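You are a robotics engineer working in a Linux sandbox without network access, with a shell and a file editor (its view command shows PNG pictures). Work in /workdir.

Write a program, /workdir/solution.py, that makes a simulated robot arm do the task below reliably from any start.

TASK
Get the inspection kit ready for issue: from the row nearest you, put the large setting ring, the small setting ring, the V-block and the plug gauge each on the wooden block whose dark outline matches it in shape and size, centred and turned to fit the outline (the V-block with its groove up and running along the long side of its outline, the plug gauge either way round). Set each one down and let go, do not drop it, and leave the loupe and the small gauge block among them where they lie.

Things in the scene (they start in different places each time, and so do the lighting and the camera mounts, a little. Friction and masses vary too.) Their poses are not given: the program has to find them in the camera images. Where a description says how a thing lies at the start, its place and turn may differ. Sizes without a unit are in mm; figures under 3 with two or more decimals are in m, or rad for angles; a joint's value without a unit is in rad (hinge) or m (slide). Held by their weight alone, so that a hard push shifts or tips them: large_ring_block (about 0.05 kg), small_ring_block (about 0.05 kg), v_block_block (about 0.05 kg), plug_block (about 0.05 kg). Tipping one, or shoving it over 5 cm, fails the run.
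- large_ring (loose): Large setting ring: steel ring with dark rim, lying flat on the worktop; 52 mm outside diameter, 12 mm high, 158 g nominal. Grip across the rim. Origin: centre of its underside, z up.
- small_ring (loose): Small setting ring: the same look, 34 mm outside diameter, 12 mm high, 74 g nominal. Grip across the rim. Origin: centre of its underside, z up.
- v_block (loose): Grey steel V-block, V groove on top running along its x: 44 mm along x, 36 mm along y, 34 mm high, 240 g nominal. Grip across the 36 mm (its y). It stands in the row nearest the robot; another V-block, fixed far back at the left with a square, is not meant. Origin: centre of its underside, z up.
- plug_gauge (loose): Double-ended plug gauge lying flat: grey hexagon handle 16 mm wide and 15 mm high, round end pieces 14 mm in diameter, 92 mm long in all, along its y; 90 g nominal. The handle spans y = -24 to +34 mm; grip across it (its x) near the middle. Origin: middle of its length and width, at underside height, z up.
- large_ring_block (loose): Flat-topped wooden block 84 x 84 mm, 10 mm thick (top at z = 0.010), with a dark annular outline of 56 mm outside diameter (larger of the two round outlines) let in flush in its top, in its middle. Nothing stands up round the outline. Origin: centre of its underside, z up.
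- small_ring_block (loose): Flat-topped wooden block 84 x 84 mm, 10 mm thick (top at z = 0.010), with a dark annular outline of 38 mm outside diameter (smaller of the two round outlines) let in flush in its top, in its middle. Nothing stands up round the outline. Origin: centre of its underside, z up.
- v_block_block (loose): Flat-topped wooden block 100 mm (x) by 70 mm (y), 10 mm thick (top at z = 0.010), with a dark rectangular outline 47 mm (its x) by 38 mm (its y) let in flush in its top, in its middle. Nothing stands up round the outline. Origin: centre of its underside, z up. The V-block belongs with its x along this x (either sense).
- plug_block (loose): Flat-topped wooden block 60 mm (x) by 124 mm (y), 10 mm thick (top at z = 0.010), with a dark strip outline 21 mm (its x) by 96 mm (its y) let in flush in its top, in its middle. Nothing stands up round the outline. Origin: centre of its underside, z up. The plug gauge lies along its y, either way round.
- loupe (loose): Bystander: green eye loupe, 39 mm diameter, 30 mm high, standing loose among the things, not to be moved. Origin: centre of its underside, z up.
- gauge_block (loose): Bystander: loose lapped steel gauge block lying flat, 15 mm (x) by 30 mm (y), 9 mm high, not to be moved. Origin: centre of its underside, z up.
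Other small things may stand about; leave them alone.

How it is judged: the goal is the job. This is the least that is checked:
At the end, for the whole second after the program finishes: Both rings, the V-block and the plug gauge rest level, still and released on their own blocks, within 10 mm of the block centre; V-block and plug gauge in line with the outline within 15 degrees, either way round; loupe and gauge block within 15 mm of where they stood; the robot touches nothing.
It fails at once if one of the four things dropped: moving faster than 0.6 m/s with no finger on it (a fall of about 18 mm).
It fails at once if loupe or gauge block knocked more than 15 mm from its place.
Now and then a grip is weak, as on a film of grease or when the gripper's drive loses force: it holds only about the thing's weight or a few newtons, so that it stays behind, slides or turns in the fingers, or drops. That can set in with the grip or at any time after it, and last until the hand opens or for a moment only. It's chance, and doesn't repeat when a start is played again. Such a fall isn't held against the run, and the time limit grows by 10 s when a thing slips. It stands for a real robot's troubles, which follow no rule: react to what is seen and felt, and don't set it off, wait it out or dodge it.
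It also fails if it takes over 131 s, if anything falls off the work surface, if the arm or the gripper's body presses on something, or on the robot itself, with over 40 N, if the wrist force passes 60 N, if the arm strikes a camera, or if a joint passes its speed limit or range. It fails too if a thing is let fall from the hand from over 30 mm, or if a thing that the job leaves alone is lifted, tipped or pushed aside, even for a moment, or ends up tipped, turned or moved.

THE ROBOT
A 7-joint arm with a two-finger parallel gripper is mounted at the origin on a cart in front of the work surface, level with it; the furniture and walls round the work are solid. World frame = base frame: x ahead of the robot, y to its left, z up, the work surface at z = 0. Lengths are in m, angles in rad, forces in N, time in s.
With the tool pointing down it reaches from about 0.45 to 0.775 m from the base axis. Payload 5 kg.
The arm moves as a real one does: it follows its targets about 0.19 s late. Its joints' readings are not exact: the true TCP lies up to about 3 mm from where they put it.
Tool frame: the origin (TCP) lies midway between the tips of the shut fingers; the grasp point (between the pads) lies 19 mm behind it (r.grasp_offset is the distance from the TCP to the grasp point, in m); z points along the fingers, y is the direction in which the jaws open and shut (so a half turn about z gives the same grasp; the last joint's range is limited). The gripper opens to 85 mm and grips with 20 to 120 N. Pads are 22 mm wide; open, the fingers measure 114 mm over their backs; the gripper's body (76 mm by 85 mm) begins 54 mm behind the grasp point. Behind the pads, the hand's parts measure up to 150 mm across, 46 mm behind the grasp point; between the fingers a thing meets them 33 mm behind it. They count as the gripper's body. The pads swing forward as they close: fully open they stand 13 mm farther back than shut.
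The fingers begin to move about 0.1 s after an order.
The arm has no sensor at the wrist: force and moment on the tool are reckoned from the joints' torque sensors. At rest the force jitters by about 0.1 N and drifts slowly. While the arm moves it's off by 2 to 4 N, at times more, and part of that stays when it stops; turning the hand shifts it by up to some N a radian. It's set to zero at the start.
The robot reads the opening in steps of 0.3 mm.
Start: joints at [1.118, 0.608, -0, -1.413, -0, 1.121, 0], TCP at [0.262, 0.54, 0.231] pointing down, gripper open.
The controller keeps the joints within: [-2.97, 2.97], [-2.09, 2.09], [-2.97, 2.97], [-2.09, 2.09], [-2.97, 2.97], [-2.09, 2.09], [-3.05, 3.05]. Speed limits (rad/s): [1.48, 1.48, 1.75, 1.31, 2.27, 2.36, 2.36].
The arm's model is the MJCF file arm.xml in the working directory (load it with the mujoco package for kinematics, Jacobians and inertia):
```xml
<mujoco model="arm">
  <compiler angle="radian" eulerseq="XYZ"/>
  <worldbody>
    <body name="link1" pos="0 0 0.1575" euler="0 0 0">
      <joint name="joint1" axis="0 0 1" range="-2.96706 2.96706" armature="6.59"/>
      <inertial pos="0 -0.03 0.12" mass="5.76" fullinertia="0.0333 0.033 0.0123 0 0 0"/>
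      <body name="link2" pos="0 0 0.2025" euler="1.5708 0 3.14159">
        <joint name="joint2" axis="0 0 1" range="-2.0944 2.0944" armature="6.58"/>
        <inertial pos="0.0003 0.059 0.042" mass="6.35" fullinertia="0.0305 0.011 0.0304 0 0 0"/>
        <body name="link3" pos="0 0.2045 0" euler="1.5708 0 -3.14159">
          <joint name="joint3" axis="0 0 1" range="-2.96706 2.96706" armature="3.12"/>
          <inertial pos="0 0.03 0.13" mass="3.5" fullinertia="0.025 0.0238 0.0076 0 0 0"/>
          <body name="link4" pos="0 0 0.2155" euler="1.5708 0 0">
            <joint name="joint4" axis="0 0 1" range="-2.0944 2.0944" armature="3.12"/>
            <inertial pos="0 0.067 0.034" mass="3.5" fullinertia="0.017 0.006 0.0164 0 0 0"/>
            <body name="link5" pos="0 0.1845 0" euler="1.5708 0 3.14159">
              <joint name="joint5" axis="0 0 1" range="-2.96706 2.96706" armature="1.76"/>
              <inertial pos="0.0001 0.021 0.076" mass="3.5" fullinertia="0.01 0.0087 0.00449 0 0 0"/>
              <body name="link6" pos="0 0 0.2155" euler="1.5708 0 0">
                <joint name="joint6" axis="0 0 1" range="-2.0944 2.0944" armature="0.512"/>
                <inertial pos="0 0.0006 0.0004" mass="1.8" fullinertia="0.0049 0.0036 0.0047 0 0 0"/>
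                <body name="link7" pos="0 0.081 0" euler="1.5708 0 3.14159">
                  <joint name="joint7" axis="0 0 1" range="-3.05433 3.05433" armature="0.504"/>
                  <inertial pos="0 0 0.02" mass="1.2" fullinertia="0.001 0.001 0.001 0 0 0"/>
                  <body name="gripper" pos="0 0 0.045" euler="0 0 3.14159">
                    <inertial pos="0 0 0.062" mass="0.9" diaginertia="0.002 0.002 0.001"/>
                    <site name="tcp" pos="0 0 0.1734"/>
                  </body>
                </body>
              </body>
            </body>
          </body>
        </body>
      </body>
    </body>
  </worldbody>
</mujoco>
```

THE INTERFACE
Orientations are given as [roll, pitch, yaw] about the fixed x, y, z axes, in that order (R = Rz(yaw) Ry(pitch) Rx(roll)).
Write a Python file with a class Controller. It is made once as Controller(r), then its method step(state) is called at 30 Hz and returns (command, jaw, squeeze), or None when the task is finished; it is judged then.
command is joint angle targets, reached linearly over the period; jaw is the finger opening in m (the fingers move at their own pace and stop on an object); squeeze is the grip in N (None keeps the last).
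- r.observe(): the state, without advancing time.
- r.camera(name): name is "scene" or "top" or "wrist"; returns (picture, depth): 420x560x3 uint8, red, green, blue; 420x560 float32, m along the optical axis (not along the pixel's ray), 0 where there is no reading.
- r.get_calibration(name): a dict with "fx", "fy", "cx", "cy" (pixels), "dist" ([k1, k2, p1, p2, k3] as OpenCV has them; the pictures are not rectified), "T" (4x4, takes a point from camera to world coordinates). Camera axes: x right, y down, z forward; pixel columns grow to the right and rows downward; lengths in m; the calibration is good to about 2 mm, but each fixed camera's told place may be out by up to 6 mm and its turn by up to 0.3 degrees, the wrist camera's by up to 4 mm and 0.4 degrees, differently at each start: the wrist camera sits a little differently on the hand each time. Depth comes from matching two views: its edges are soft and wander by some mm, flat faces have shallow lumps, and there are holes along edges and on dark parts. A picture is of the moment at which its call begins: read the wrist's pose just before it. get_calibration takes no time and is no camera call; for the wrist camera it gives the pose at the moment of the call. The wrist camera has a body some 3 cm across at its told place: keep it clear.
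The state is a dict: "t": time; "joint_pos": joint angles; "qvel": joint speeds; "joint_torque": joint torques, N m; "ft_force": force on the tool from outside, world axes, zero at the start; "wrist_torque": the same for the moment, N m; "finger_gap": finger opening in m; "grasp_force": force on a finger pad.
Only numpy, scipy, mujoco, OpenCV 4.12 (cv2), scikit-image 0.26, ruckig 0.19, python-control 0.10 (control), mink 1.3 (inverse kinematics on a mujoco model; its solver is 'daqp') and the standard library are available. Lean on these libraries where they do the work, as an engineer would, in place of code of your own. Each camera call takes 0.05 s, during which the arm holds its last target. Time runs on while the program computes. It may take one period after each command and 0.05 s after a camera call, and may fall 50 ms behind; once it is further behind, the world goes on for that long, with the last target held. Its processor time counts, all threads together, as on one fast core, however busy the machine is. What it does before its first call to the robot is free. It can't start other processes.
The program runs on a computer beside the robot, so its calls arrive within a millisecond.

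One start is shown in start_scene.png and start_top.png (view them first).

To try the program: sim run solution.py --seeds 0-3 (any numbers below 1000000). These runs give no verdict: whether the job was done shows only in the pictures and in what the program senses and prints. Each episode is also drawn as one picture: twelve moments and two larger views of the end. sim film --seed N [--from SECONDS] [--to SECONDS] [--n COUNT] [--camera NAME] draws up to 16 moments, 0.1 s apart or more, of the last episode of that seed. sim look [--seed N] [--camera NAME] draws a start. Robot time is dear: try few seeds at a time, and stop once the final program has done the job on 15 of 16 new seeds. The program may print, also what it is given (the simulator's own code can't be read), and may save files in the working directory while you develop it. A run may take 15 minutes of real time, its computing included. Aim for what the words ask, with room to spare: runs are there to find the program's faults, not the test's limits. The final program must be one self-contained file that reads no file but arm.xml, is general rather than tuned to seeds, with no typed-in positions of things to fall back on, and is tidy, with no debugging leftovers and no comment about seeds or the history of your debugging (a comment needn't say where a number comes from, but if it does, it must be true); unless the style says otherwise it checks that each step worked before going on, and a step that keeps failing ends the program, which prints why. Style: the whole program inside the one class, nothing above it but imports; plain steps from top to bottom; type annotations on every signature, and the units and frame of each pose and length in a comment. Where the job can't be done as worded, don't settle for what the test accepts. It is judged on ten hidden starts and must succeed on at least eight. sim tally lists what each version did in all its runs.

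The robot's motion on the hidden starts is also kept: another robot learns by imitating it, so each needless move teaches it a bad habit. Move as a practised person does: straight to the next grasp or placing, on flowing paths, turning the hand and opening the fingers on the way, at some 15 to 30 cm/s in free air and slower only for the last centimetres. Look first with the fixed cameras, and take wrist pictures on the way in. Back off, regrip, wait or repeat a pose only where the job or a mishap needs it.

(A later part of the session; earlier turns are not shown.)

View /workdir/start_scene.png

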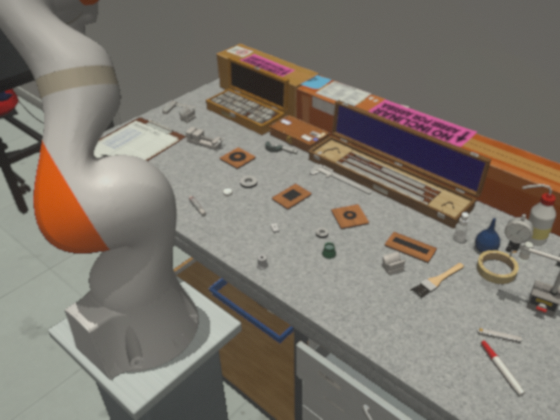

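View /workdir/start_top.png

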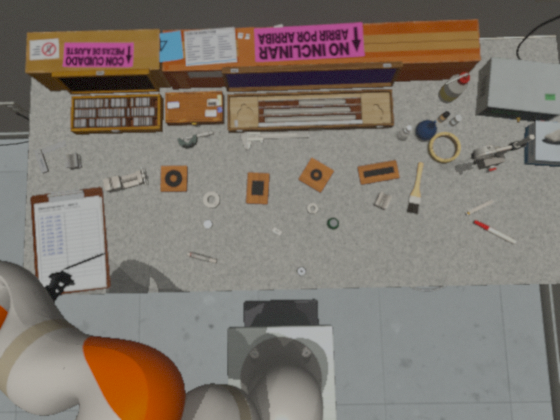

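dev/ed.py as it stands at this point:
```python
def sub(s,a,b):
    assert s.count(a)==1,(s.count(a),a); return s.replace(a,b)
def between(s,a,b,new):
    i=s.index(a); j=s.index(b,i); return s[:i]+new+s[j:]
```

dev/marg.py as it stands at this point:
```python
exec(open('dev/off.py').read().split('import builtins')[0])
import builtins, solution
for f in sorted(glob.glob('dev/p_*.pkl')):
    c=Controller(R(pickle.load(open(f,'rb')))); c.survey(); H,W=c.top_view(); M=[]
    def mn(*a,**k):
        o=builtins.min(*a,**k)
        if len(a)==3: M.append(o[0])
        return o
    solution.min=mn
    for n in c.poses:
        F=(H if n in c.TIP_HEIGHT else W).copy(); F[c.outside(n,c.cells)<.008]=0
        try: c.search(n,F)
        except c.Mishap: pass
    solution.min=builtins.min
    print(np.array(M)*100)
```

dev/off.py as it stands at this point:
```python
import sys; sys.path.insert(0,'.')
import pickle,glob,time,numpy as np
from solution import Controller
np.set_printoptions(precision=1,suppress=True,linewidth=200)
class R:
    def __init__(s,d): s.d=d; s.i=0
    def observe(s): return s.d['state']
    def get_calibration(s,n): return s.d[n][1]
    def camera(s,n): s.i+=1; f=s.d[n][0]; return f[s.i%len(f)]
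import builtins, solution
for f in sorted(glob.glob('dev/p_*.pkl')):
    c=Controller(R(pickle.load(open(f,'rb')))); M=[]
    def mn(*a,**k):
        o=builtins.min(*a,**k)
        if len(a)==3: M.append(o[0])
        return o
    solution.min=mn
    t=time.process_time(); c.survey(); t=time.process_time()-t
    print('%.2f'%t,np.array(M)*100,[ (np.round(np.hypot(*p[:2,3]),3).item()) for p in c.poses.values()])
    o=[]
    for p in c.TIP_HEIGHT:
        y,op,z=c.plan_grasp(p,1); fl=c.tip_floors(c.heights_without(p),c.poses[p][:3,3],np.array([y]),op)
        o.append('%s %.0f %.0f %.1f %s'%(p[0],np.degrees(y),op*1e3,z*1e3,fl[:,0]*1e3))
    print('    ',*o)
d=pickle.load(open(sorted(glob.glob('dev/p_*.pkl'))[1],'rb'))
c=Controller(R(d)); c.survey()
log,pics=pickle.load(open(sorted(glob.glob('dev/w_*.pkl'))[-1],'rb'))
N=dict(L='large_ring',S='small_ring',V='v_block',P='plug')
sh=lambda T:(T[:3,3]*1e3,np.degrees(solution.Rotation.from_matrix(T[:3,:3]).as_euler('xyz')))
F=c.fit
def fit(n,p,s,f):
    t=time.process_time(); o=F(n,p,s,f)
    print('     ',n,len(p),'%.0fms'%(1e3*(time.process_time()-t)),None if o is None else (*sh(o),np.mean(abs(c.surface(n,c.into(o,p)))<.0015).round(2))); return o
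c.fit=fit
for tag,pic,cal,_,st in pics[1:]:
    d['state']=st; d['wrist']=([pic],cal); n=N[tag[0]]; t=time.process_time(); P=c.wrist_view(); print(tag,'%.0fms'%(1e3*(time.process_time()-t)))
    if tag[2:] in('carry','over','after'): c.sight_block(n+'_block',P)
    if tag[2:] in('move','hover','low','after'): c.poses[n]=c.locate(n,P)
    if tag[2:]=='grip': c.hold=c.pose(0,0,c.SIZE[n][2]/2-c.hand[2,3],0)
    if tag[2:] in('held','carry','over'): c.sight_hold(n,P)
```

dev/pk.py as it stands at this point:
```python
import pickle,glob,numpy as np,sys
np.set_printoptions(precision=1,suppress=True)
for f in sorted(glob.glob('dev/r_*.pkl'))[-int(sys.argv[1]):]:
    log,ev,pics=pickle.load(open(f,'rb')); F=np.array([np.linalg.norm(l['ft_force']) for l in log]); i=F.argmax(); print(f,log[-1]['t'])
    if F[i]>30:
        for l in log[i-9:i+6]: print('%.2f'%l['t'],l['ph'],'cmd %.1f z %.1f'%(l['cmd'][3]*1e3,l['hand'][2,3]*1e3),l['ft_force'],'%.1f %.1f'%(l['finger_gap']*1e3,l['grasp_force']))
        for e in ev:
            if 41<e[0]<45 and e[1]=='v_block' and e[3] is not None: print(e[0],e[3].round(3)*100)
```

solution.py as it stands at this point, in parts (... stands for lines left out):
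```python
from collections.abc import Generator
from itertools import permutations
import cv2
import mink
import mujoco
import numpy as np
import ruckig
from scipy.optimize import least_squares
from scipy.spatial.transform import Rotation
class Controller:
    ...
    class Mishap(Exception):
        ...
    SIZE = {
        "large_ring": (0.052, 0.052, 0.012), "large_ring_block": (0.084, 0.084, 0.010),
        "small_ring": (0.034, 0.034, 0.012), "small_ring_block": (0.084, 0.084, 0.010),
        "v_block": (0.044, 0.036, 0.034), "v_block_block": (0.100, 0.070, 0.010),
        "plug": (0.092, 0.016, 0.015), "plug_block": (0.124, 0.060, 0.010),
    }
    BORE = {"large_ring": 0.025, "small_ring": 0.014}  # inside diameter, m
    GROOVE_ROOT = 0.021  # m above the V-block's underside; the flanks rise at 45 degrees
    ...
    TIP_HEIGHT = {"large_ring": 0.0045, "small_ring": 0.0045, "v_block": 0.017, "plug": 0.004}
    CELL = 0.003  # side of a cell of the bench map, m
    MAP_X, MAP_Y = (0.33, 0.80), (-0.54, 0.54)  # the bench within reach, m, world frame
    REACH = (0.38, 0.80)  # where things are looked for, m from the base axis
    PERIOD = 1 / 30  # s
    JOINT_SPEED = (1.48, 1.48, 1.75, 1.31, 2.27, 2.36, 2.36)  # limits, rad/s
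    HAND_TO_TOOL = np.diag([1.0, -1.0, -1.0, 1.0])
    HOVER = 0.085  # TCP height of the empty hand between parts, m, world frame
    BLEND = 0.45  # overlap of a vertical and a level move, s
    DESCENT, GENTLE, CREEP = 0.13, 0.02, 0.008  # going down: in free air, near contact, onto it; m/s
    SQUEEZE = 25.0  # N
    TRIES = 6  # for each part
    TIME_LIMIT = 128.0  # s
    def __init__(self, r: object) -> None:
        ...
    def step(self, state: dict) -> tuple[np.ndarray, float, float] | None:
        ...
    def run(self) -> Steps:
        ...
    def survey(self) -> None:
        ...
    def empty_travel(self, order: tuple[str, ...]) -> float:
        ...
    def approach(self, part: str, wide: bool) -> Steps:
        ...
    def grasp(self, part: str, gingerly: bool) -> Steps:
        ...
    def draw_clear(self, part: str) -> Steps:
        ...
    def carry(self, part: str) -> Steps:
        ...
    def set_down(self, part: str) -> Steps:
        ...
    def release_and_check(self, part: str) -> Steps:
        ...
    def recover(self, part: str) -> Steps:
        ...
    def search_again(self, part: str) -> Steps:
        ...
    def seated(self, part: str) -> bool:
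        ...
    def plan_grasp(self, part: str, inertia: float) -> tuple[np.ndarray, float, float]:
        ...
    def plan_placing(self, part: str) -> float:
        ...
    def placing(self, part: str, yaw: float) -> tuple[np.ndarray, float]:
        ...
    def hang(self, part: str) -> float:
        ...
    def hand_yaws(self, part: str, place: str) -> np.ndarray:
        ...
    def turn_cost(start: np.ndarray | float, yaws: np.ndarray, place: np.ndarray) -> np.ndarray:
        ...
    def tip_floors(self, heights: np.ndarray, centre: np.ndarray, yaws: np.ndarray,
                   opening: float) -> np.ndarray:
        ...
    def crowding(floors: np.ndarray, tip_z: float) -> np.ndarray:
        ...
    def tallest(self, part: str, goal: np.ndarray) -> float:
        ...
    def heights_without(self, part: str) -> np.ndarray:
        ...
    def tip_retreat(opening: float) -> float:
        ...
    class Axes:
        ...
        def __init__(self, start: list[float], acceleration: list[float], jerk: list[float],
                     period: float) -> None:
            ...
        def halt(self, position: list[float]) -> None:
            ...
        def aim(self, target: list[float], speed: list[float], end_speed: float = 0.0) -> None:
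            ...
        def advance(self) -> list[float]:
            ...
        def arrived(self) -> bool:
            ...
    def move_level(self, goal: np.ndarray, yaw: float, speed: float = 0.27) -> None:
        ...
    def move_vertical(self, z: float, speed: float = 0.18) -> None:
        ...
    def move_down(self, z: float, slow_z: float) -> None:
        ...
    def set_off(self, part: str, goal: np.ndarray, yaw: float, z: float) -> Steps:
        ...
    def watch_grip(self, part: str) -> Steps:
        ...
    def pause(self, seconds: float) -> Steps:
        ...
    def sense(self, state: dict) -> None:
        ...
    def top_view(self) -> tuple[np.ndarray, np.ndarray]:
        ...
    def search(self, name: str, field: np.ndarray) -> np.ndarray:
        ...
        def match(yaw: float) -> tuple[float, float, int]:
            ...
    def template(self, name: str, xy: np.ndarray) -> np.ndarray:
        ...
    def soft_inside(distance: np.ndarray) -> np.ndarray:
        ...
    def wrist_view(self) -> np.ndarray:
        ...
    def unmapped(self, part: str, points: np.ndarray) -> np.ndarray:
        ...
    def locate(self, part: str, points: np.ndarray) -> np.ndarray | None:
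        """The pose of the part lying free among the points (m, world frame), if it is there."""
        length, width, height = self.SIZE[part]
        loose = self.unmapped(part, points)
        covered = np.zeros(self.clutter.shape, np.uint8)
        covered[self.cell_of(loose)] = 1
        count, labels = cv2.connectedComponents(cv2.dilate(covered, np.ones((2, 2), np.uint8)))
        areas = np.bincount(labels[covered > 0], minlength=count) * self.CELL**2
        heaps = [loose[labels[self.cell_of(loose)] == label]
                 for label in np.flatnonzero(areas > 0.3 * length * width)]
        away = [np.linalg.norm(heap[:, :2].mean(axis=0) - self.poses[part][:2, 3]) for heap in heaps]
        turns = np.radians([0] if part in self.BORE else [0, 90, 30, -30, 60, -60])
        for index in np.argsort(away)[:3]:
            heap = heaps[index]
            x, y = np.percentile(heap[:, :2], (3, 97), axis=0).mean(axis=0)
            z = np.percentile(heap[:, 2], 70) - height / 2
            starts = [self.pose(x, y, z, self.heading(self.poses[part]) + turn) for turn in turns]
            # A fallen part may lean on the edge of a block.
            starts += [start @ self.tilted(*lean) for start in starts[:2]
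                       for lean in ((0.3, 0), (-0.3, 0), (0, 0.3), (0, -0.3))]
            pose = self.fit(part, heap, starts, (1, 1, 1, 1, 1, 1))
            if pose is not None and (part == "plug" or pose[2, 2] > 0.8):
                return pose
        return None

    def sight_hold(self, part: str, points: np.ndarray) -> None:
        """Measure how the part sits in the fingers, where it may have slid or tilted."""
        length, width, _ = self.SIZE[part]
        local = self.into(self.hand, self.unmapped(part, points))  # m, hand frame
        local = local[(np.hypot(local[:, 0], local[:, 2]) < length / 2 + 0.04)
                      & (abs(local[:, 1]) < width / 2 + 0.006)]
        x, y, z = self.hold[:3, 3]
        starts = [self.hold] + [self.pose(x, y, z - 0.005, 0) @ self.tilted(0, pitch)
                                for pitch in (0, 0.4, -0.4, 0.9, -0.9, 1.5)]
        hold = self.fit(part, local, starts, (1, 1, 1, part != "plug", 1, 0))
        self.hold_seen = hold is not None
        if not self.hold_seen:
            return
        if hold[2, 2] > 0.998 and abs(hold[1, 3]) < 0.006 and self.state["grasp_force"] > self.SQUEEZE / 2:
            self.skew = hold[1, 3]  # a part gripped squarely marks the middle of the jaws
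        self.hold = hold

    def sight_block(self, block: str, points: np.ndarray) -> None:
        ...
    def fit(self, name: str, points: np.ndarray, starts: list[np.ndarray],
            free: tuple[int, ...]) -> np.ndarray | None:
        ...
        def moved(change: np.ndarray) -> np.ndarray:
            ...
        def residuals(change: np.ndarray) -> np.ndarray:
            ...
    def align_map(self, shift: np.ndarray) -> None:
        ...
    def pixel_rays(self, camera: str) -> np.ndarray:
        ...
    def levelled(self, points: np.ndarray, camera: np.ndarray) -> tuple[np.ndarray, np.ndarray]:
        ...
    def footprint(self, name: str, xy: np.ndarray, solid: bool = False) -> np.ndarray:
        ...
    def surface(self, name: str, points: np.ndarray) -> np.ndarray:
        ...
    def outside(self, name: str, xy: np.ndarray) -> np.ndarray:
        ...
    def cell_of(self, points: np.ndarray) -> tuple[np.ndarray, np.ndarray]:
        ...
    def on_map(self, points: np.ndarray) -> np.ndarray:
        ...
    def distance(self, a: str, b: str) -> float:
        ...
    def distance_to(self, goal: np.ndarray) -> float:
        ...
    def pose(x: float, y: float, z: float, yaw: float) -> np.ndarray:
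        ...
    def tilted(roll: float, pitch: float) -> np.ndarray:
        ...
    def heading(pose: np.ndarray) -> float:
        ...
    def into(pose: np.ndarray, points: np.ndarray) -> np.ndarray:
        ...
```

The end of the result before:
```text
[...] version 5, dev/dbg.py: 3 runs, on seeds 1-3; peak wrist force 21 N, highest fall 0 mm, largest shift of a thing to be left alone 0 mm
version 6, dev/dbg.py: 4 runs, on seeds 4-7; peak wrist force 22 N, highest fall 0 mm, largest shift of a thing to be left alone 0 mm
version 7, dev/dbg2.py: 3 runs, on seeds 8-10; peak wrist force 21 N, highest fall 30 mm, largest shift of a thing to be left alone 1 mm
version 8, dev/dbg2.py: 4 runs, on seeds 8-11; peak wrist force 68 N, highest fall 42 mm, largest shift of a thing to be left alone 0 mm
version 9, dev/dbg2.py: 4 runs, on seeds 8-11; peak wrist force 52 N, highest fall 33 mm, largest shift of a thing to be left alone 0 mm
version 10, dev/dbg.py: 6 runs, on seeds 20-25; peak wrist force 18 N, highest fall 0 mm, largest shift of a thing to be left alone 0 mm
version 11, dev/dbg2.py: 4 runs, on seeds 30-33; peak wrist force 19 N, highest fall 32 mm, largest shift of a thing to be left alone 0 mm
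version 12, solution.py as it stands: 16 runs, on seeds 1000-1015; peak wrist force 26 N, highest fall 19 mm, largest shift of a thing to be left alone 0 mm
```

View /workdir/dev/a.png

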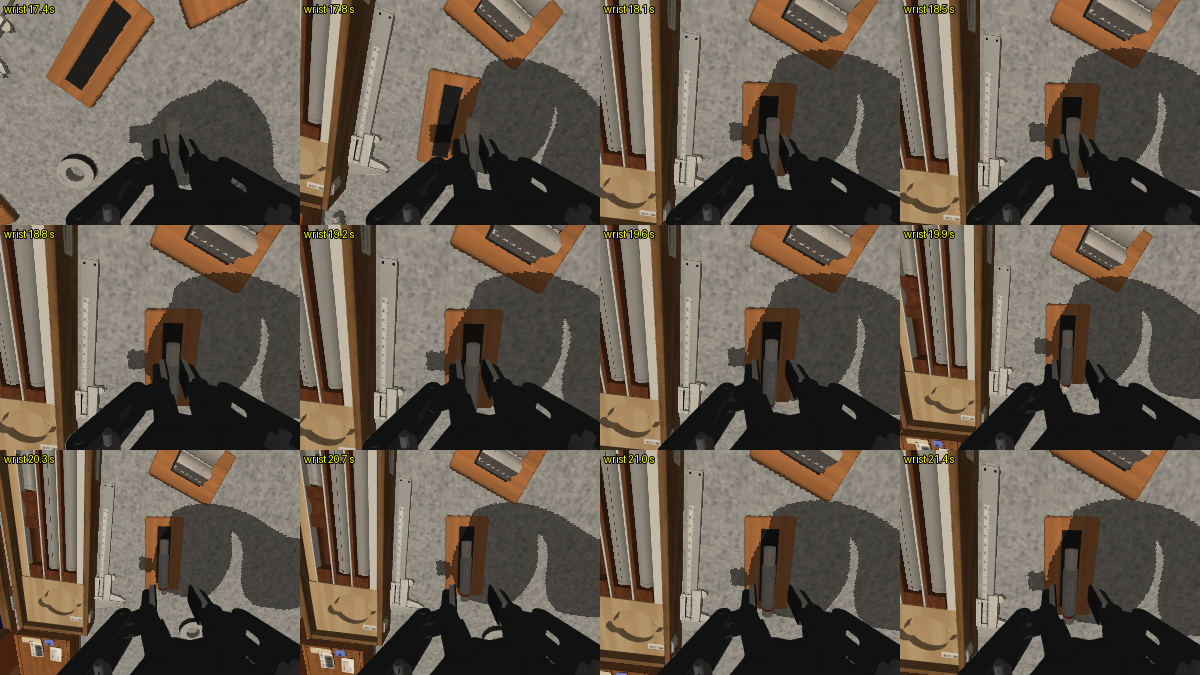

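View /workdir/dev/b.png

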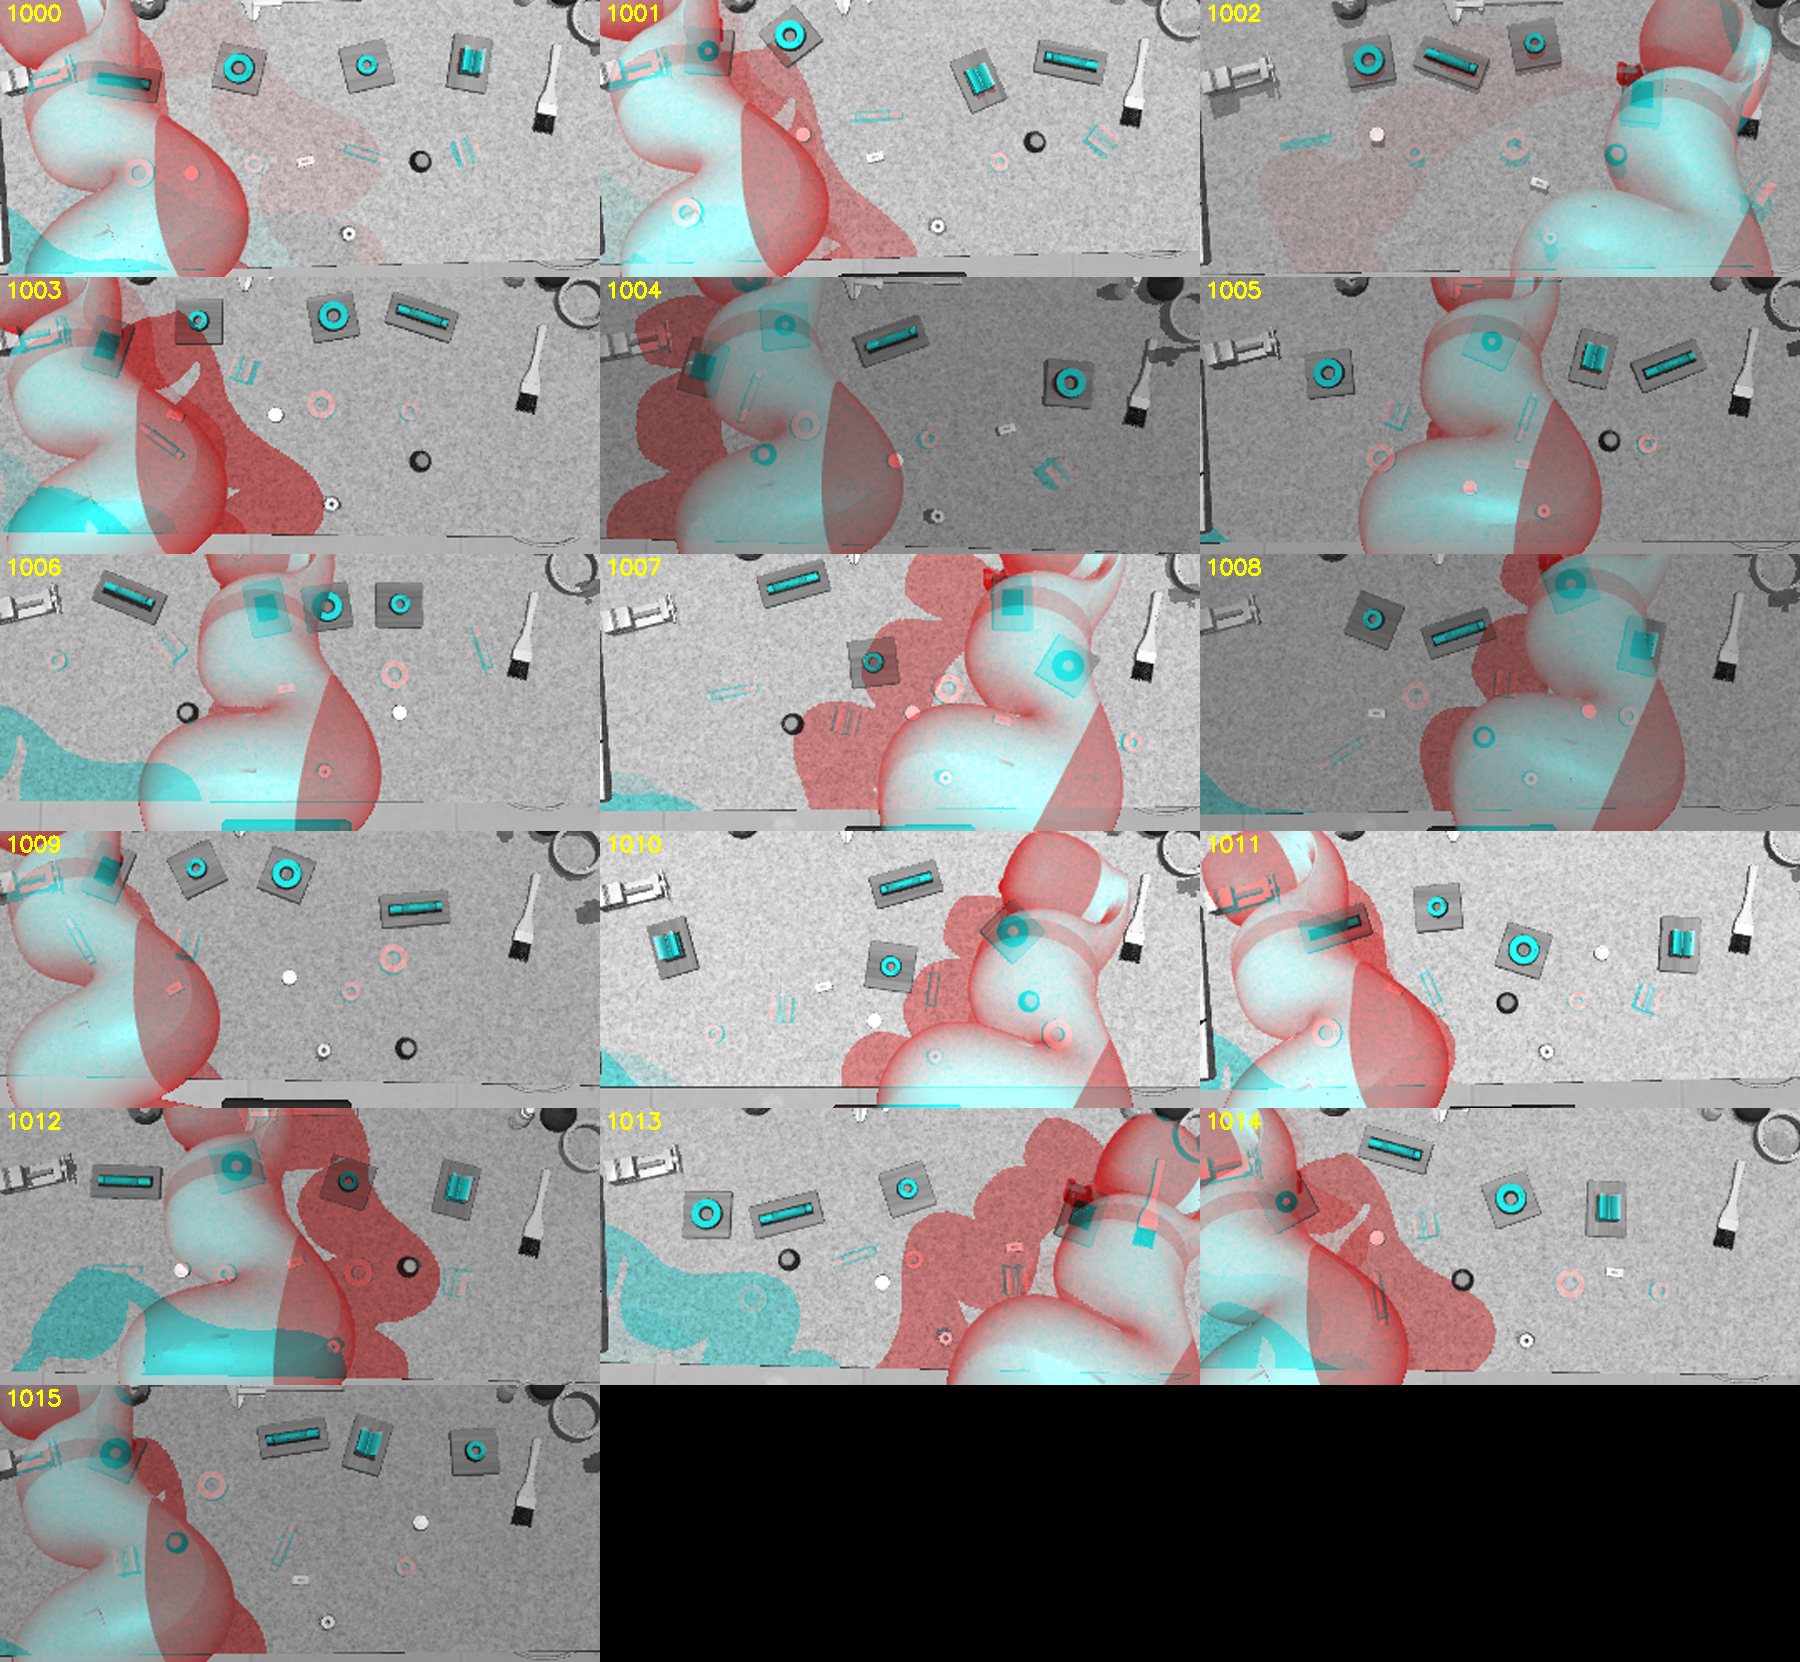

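```bash
cd /workdir; g(){ sim film --seed $1 --from $2 --to $3 --n 8 --camera wrist >/dev/null; cp $(ls -t pics/part* | head -1) dev/f_$1_$2.png; }; rm -f dev/f_*; g 1015 14.4 17.2; g 1000 3.8 4.6; g 1005 3.7 4.5; g 1005 19.0 19.8; g 1006 3.3 4.1; g 1010 4.0 4.8; g 1012 19.8 20.6; g 1014 15.3 16.1; python - <<'E'
import cv2,glob,numpy as np
R=[]
for f in sorted(glob.glob('dev/f_*.png')):
    im=cv2.imread(f); T=[im[300*(k//3):300*(k//3)+300,400*(k%3):400*(k%3)+400] for k in range(8)]
    r=np.hstack([np.vstack([t[:15,:220],t[70:280,120:340]]) for t in T]); cv2.putText(r,f[6:10],(5,40),0,.7,(0,255,255),2); R.append(r)
cv2.imwrite('dev/a.png',np.vstack(R))
E
```

View /workdir/dev/a.png

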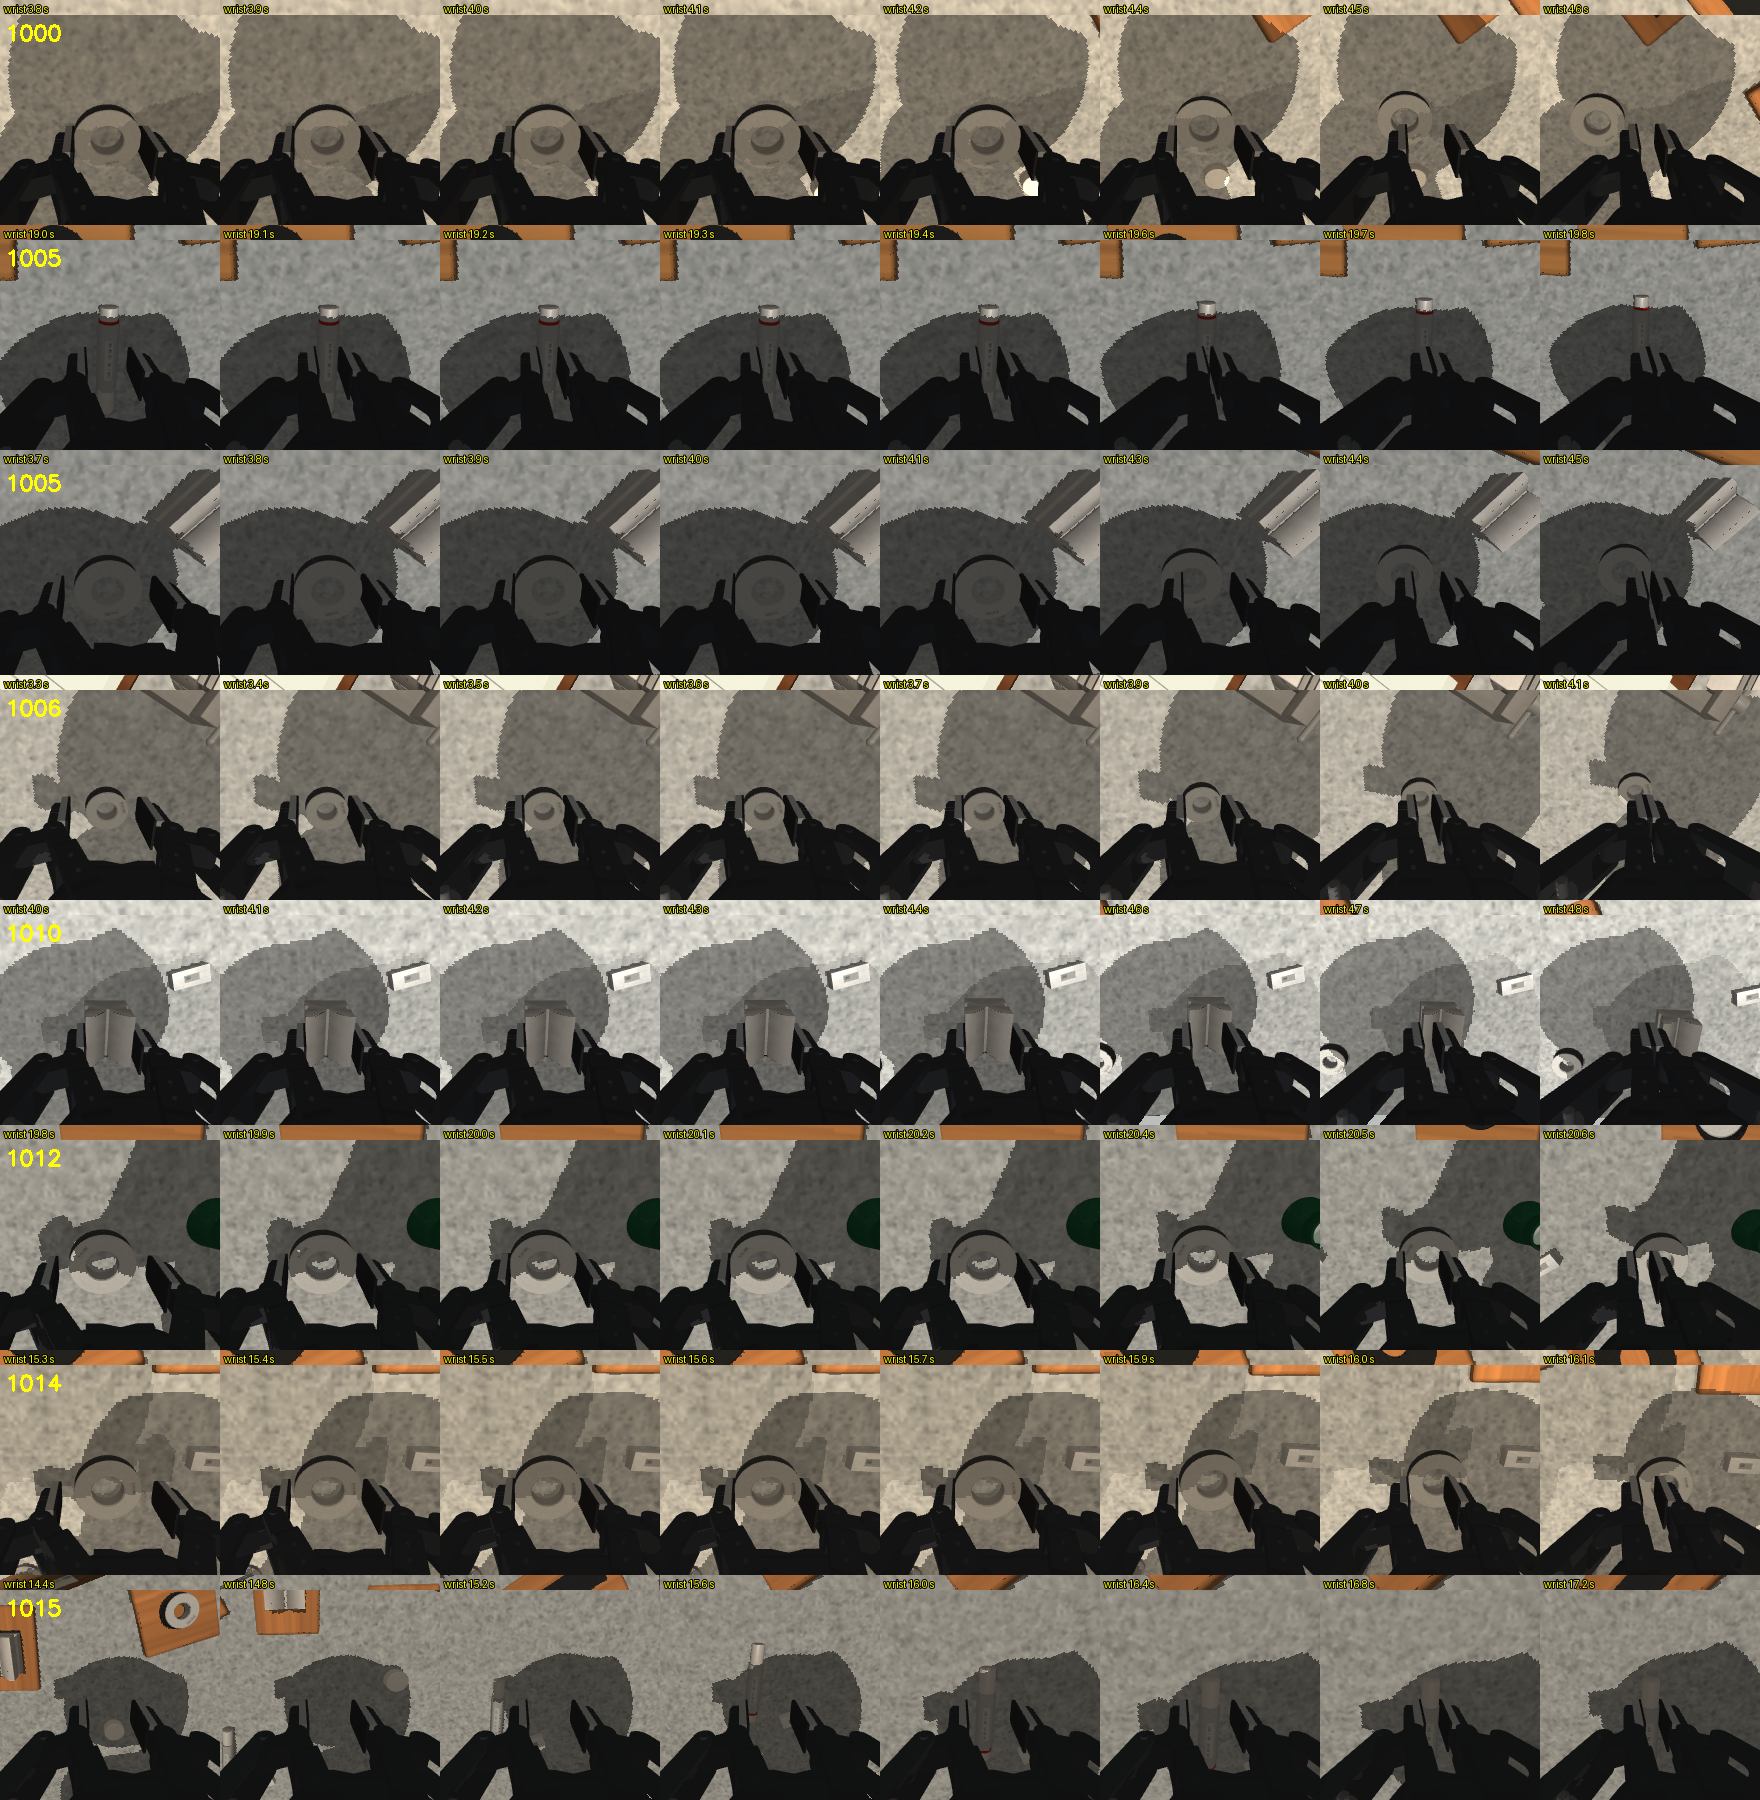

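```bash
cd /workdir; cp solution.py dev/v12.py; cat > dev/e9.py <<'E'
from ed import *
s=open('solution.py').read()
s=sub(s,"""            if pose is not None and (part == "plug" or pose[2, 2] > 0.8):
                return pose
""","""            if pose is not None and part == "plug":
                return self.anchor_plug(pose, heap, self.hand[:3, 0])
            if pose is not None and pose[2, 2] > 0.8:
                return pose
""")
s=sub(s,"""        self.hold = hold

""","""        self.hold = self.anchor_plug(hold, local, np.array([1.0, 0, 0])) if part == "plug" else hold

    def anchor_plug(self, pose: np.ndarray, points: np.ndarray, forward: np.ndarray) -> np.ndarray:
        \"\"\"The gripper may hide the plug's rear end, which lets a fit slide along it: pin the end
        on the camera's side (forward) to where the points stop (m, all in one frame).\"\"\"
        if abs(pose[2, 0]) > 0.35:  # so steep that the forward end may be out of view too
            return pose
        local = self.into(pose, points)  # m, body frame
        sense = np.copysign(1.0, pose[:3, 0] @ forward)
        end = np.percentile(sense * local[abs(self.surface("plug", local)) < 0.0015, 0], 99)
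        return pose @ self.pose(sense * (end - self.SIZE["plug"][0] / 2), 0, 0, 0)

""")
open('solution.py','w').write(s)
E
python dev/e9.py; cat > dev/an.py <<'E'
exec(open('dev/off.py').read().split('import builtins')[0])
c=Controller(R(pickle.load(open(sorted(glob.glob('dev/p_*.pkl'))[1],'rb'))))
A=[];B=[]
for f in sorted(glob.glob('dev/r_*.pkl')):
    log,ev,pics=pickle.load(open(f,'rb'))
    for t,n,k,o in ev:
        if n!='plug' or o is None: continue
        P,H=[(p[1].astype(float),p[2]) for p in pics if p[0]==t][0]; held=abs(o[0,3])<.1
        if held: P=c.into(H,P)
        fw=np.array([1.,0,0]) if held else H[:3,0]; sg=np.sign(o[:3,0]@fw)
        L=c.into(o,P); Q=P[(c.surface(n,L)<.003)&(L@o[2,:3]>-.002)]
        A.append((np.linalg.inv(o)@c.anchor_plug(o,Q,fw))[0,3]*sg*1e3)
        if not held:   # hide the rear 30 mm
            Q=Q[c.into(o,Q)[:,0]*sg>-.016]; c.poses={'plug':o}; c.hand=H; r=c.locate('plug',Q)
            B.append(np.nan if r is None else (np.linalg.inv(o)@r)[0,3]*sg*1e3)
print(np.sort(A)); print(np.sort(B))
E
python dev/an.py
```

```text
Traceback (most recent call last):
  File "/workdir/dev/an.py", line 12, in <module>
    A.append((np.linalg.inv(o)@c.anchor_plug(o,Q,fw))[0,3]*sg*1e3)
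                               ~~~~~~~~~~~~~^^^^^^^^
  File "/workdir/solution.py", line 693, in anchor_plug
    end = np.percentile(sense * local[abs(self.surface("plug", local)) < 0.0015, 0], 99)
IndexError: index -1 is out of bounds for axis 0 with size 0
```

```bash
cd /workdir; sed -i 's/^        A.append/        if (abs(c.surface(n,c.into(o,Q)))<.0015).sum()<60: print("skip",f,t,k,held); continue\n        A.append/' dev/an.py; python dev/an.py
```

```text
skip dev/r_1799224341784.pkl 5.85 278 False
skip dev/r_1799224357460.pkl 18.7 568 False
[-21.7 -10.3  -0.8  -0.5  -0.2  -0.2  -0.1  -0.1  -0.1  -0.1  -0.1  -0.1  -0.1  -0.1  -0.1  -0.1  -0.1  -0.   -0.   -0.   -0.   -0.   -0.    0.    0.    0.    0.    0.    0.    0.    0.    0.    0.
   0.    0.1   0.1   0.1   0.1   0.1   0.1   0.1   0.1   0.1   0.1   0.1   0.1   0.1   0.1   0.1   0.1   0.1   0.1   0.1   0.1   0.1   0.1   0.1   0.1   0.1   0.1   0.1   0.1   0.1   0.1   0.2   0.2
   0.2   0.2   0.2   0.2   0.2   0.2   0.2   0.2   0.2   0.2   0.2   0.2   0.2   0.2   0.2   0.2   0.2   0.3   0.3   0.3   0.3   0.3   0.3   0.4   0.4   0.4   0.4   0.4   0.5   0.6   0.6]
[-21.7 -10.4  -1.3  -1.1  -1.1  -1.   -0.9  -0.8  -0.8  -0.8  -0.8  -0.8  -0.7  -0.7  -0.7  -0.7  -0.6  -0.6  -0.6  -0.6  -0.6  -0.6  -0.5  -0.5  -0.5  -0.5  -0.5  -0.5  -0.5  -0.5  -0.5  -0.4  -0.4
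  -0.4  -0.4  -0.4  -0.4  -0.4  -0.4  -0.4  -0.4  -0.4  -0.4  -0.4  -0.4  -0.3  -0.3  -0.3  -0.3  -0.3  -0.3  -0.3  -0.3  -0.2  -0.2  -0.2  -0.2  -0.2  -0.2  -0.2  -0.2  -0.2  -0.2  -0.2   0.1   0.6]
```

```bash
cd /workdir; cat > dev/an2.py <<'E'
exec(open('dev/off.py').read().split('import builtins')[0])
import cv2
c=Controller(R(pickle.load(open(sorted(glob.glob('dev/p_*.pkl'))[1],'rb')))); O=[]
for f in sorted(glob.glob('dev/r_*.pkl')):
    log,ev,pics=pickle.load(open(f,'rb'))
    for t,n,k,o in ev:
        if n!='plug' or o is None or abs(o[0,3])<.1: continue
        P,H=[(p[1].astype(float),p[2]) for p in pics if p[0]==t][0]
        L=c.into(o,P); Q=P[(c.surface(n,L)<.003)&(L@o[2,:3]>-.002)]
        if (abs(c.surface(n,c.into(o,Q)))<.0015).sum()<60 or np.linalg.norm(c.anchor_plug(o,Q,H[:3,0])[:3,3]-o[:3,3])>.003:
            print(f,t,k,o[:3,3]*1e3,o[2,:3]*100,[ (e[0],e[3][:3,3]*1e3) for e in ev if e[1]==n and t<e[0]<t+2 and e[3] is not None])
            im=np.zeros((400,400,3),'u1'); U=(P[:,:2]-o[:2,3])*2500+200
            col=cv2.applyColorMap(np.clip(P[:,2]/.03*255,0,255).astype('u1'),cv2.COLORMAP_TURBO)[:,0]
            for q,cc in zip(U,col): cv2.circle(im,(int(q[0]),int(q[1])),1,cc.tolist(),-1)
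            cv2.line(im,(200-o[:2,0]*115).astype(int).tolist(),(200+o[:2,0]*115).astype(int).tolist(),(255,255,255),1); O.append(im)
cv2.imwrite('dev/a.png',np.hstack(O))
E
python dev/an2.py
```

View /workdir/dev/a.png

```text
dev/r_1799224082189.pkl 6.4917 333 [491.  374.7   7.3] [ -0.6  -0.  100. ] [(6.7417, array([493.3, 365.1,   7.2]))]
dev/r_1799224341784.pkl 5.85 278 [468.4 365.3   7.2] [ -1.2   0.  100. ] []
dev/r_1799224357460.pkl 18.7 568 [519.6  46.    7.3] [ -0.  -0. 100.] []
dev/r_1799224714304.pkl 43.2417 243 [455.  -41.    7.3] [ -2.2   0.1 100. ] [(43.7917, array([463.2, -60.2,   7.3]))]
```

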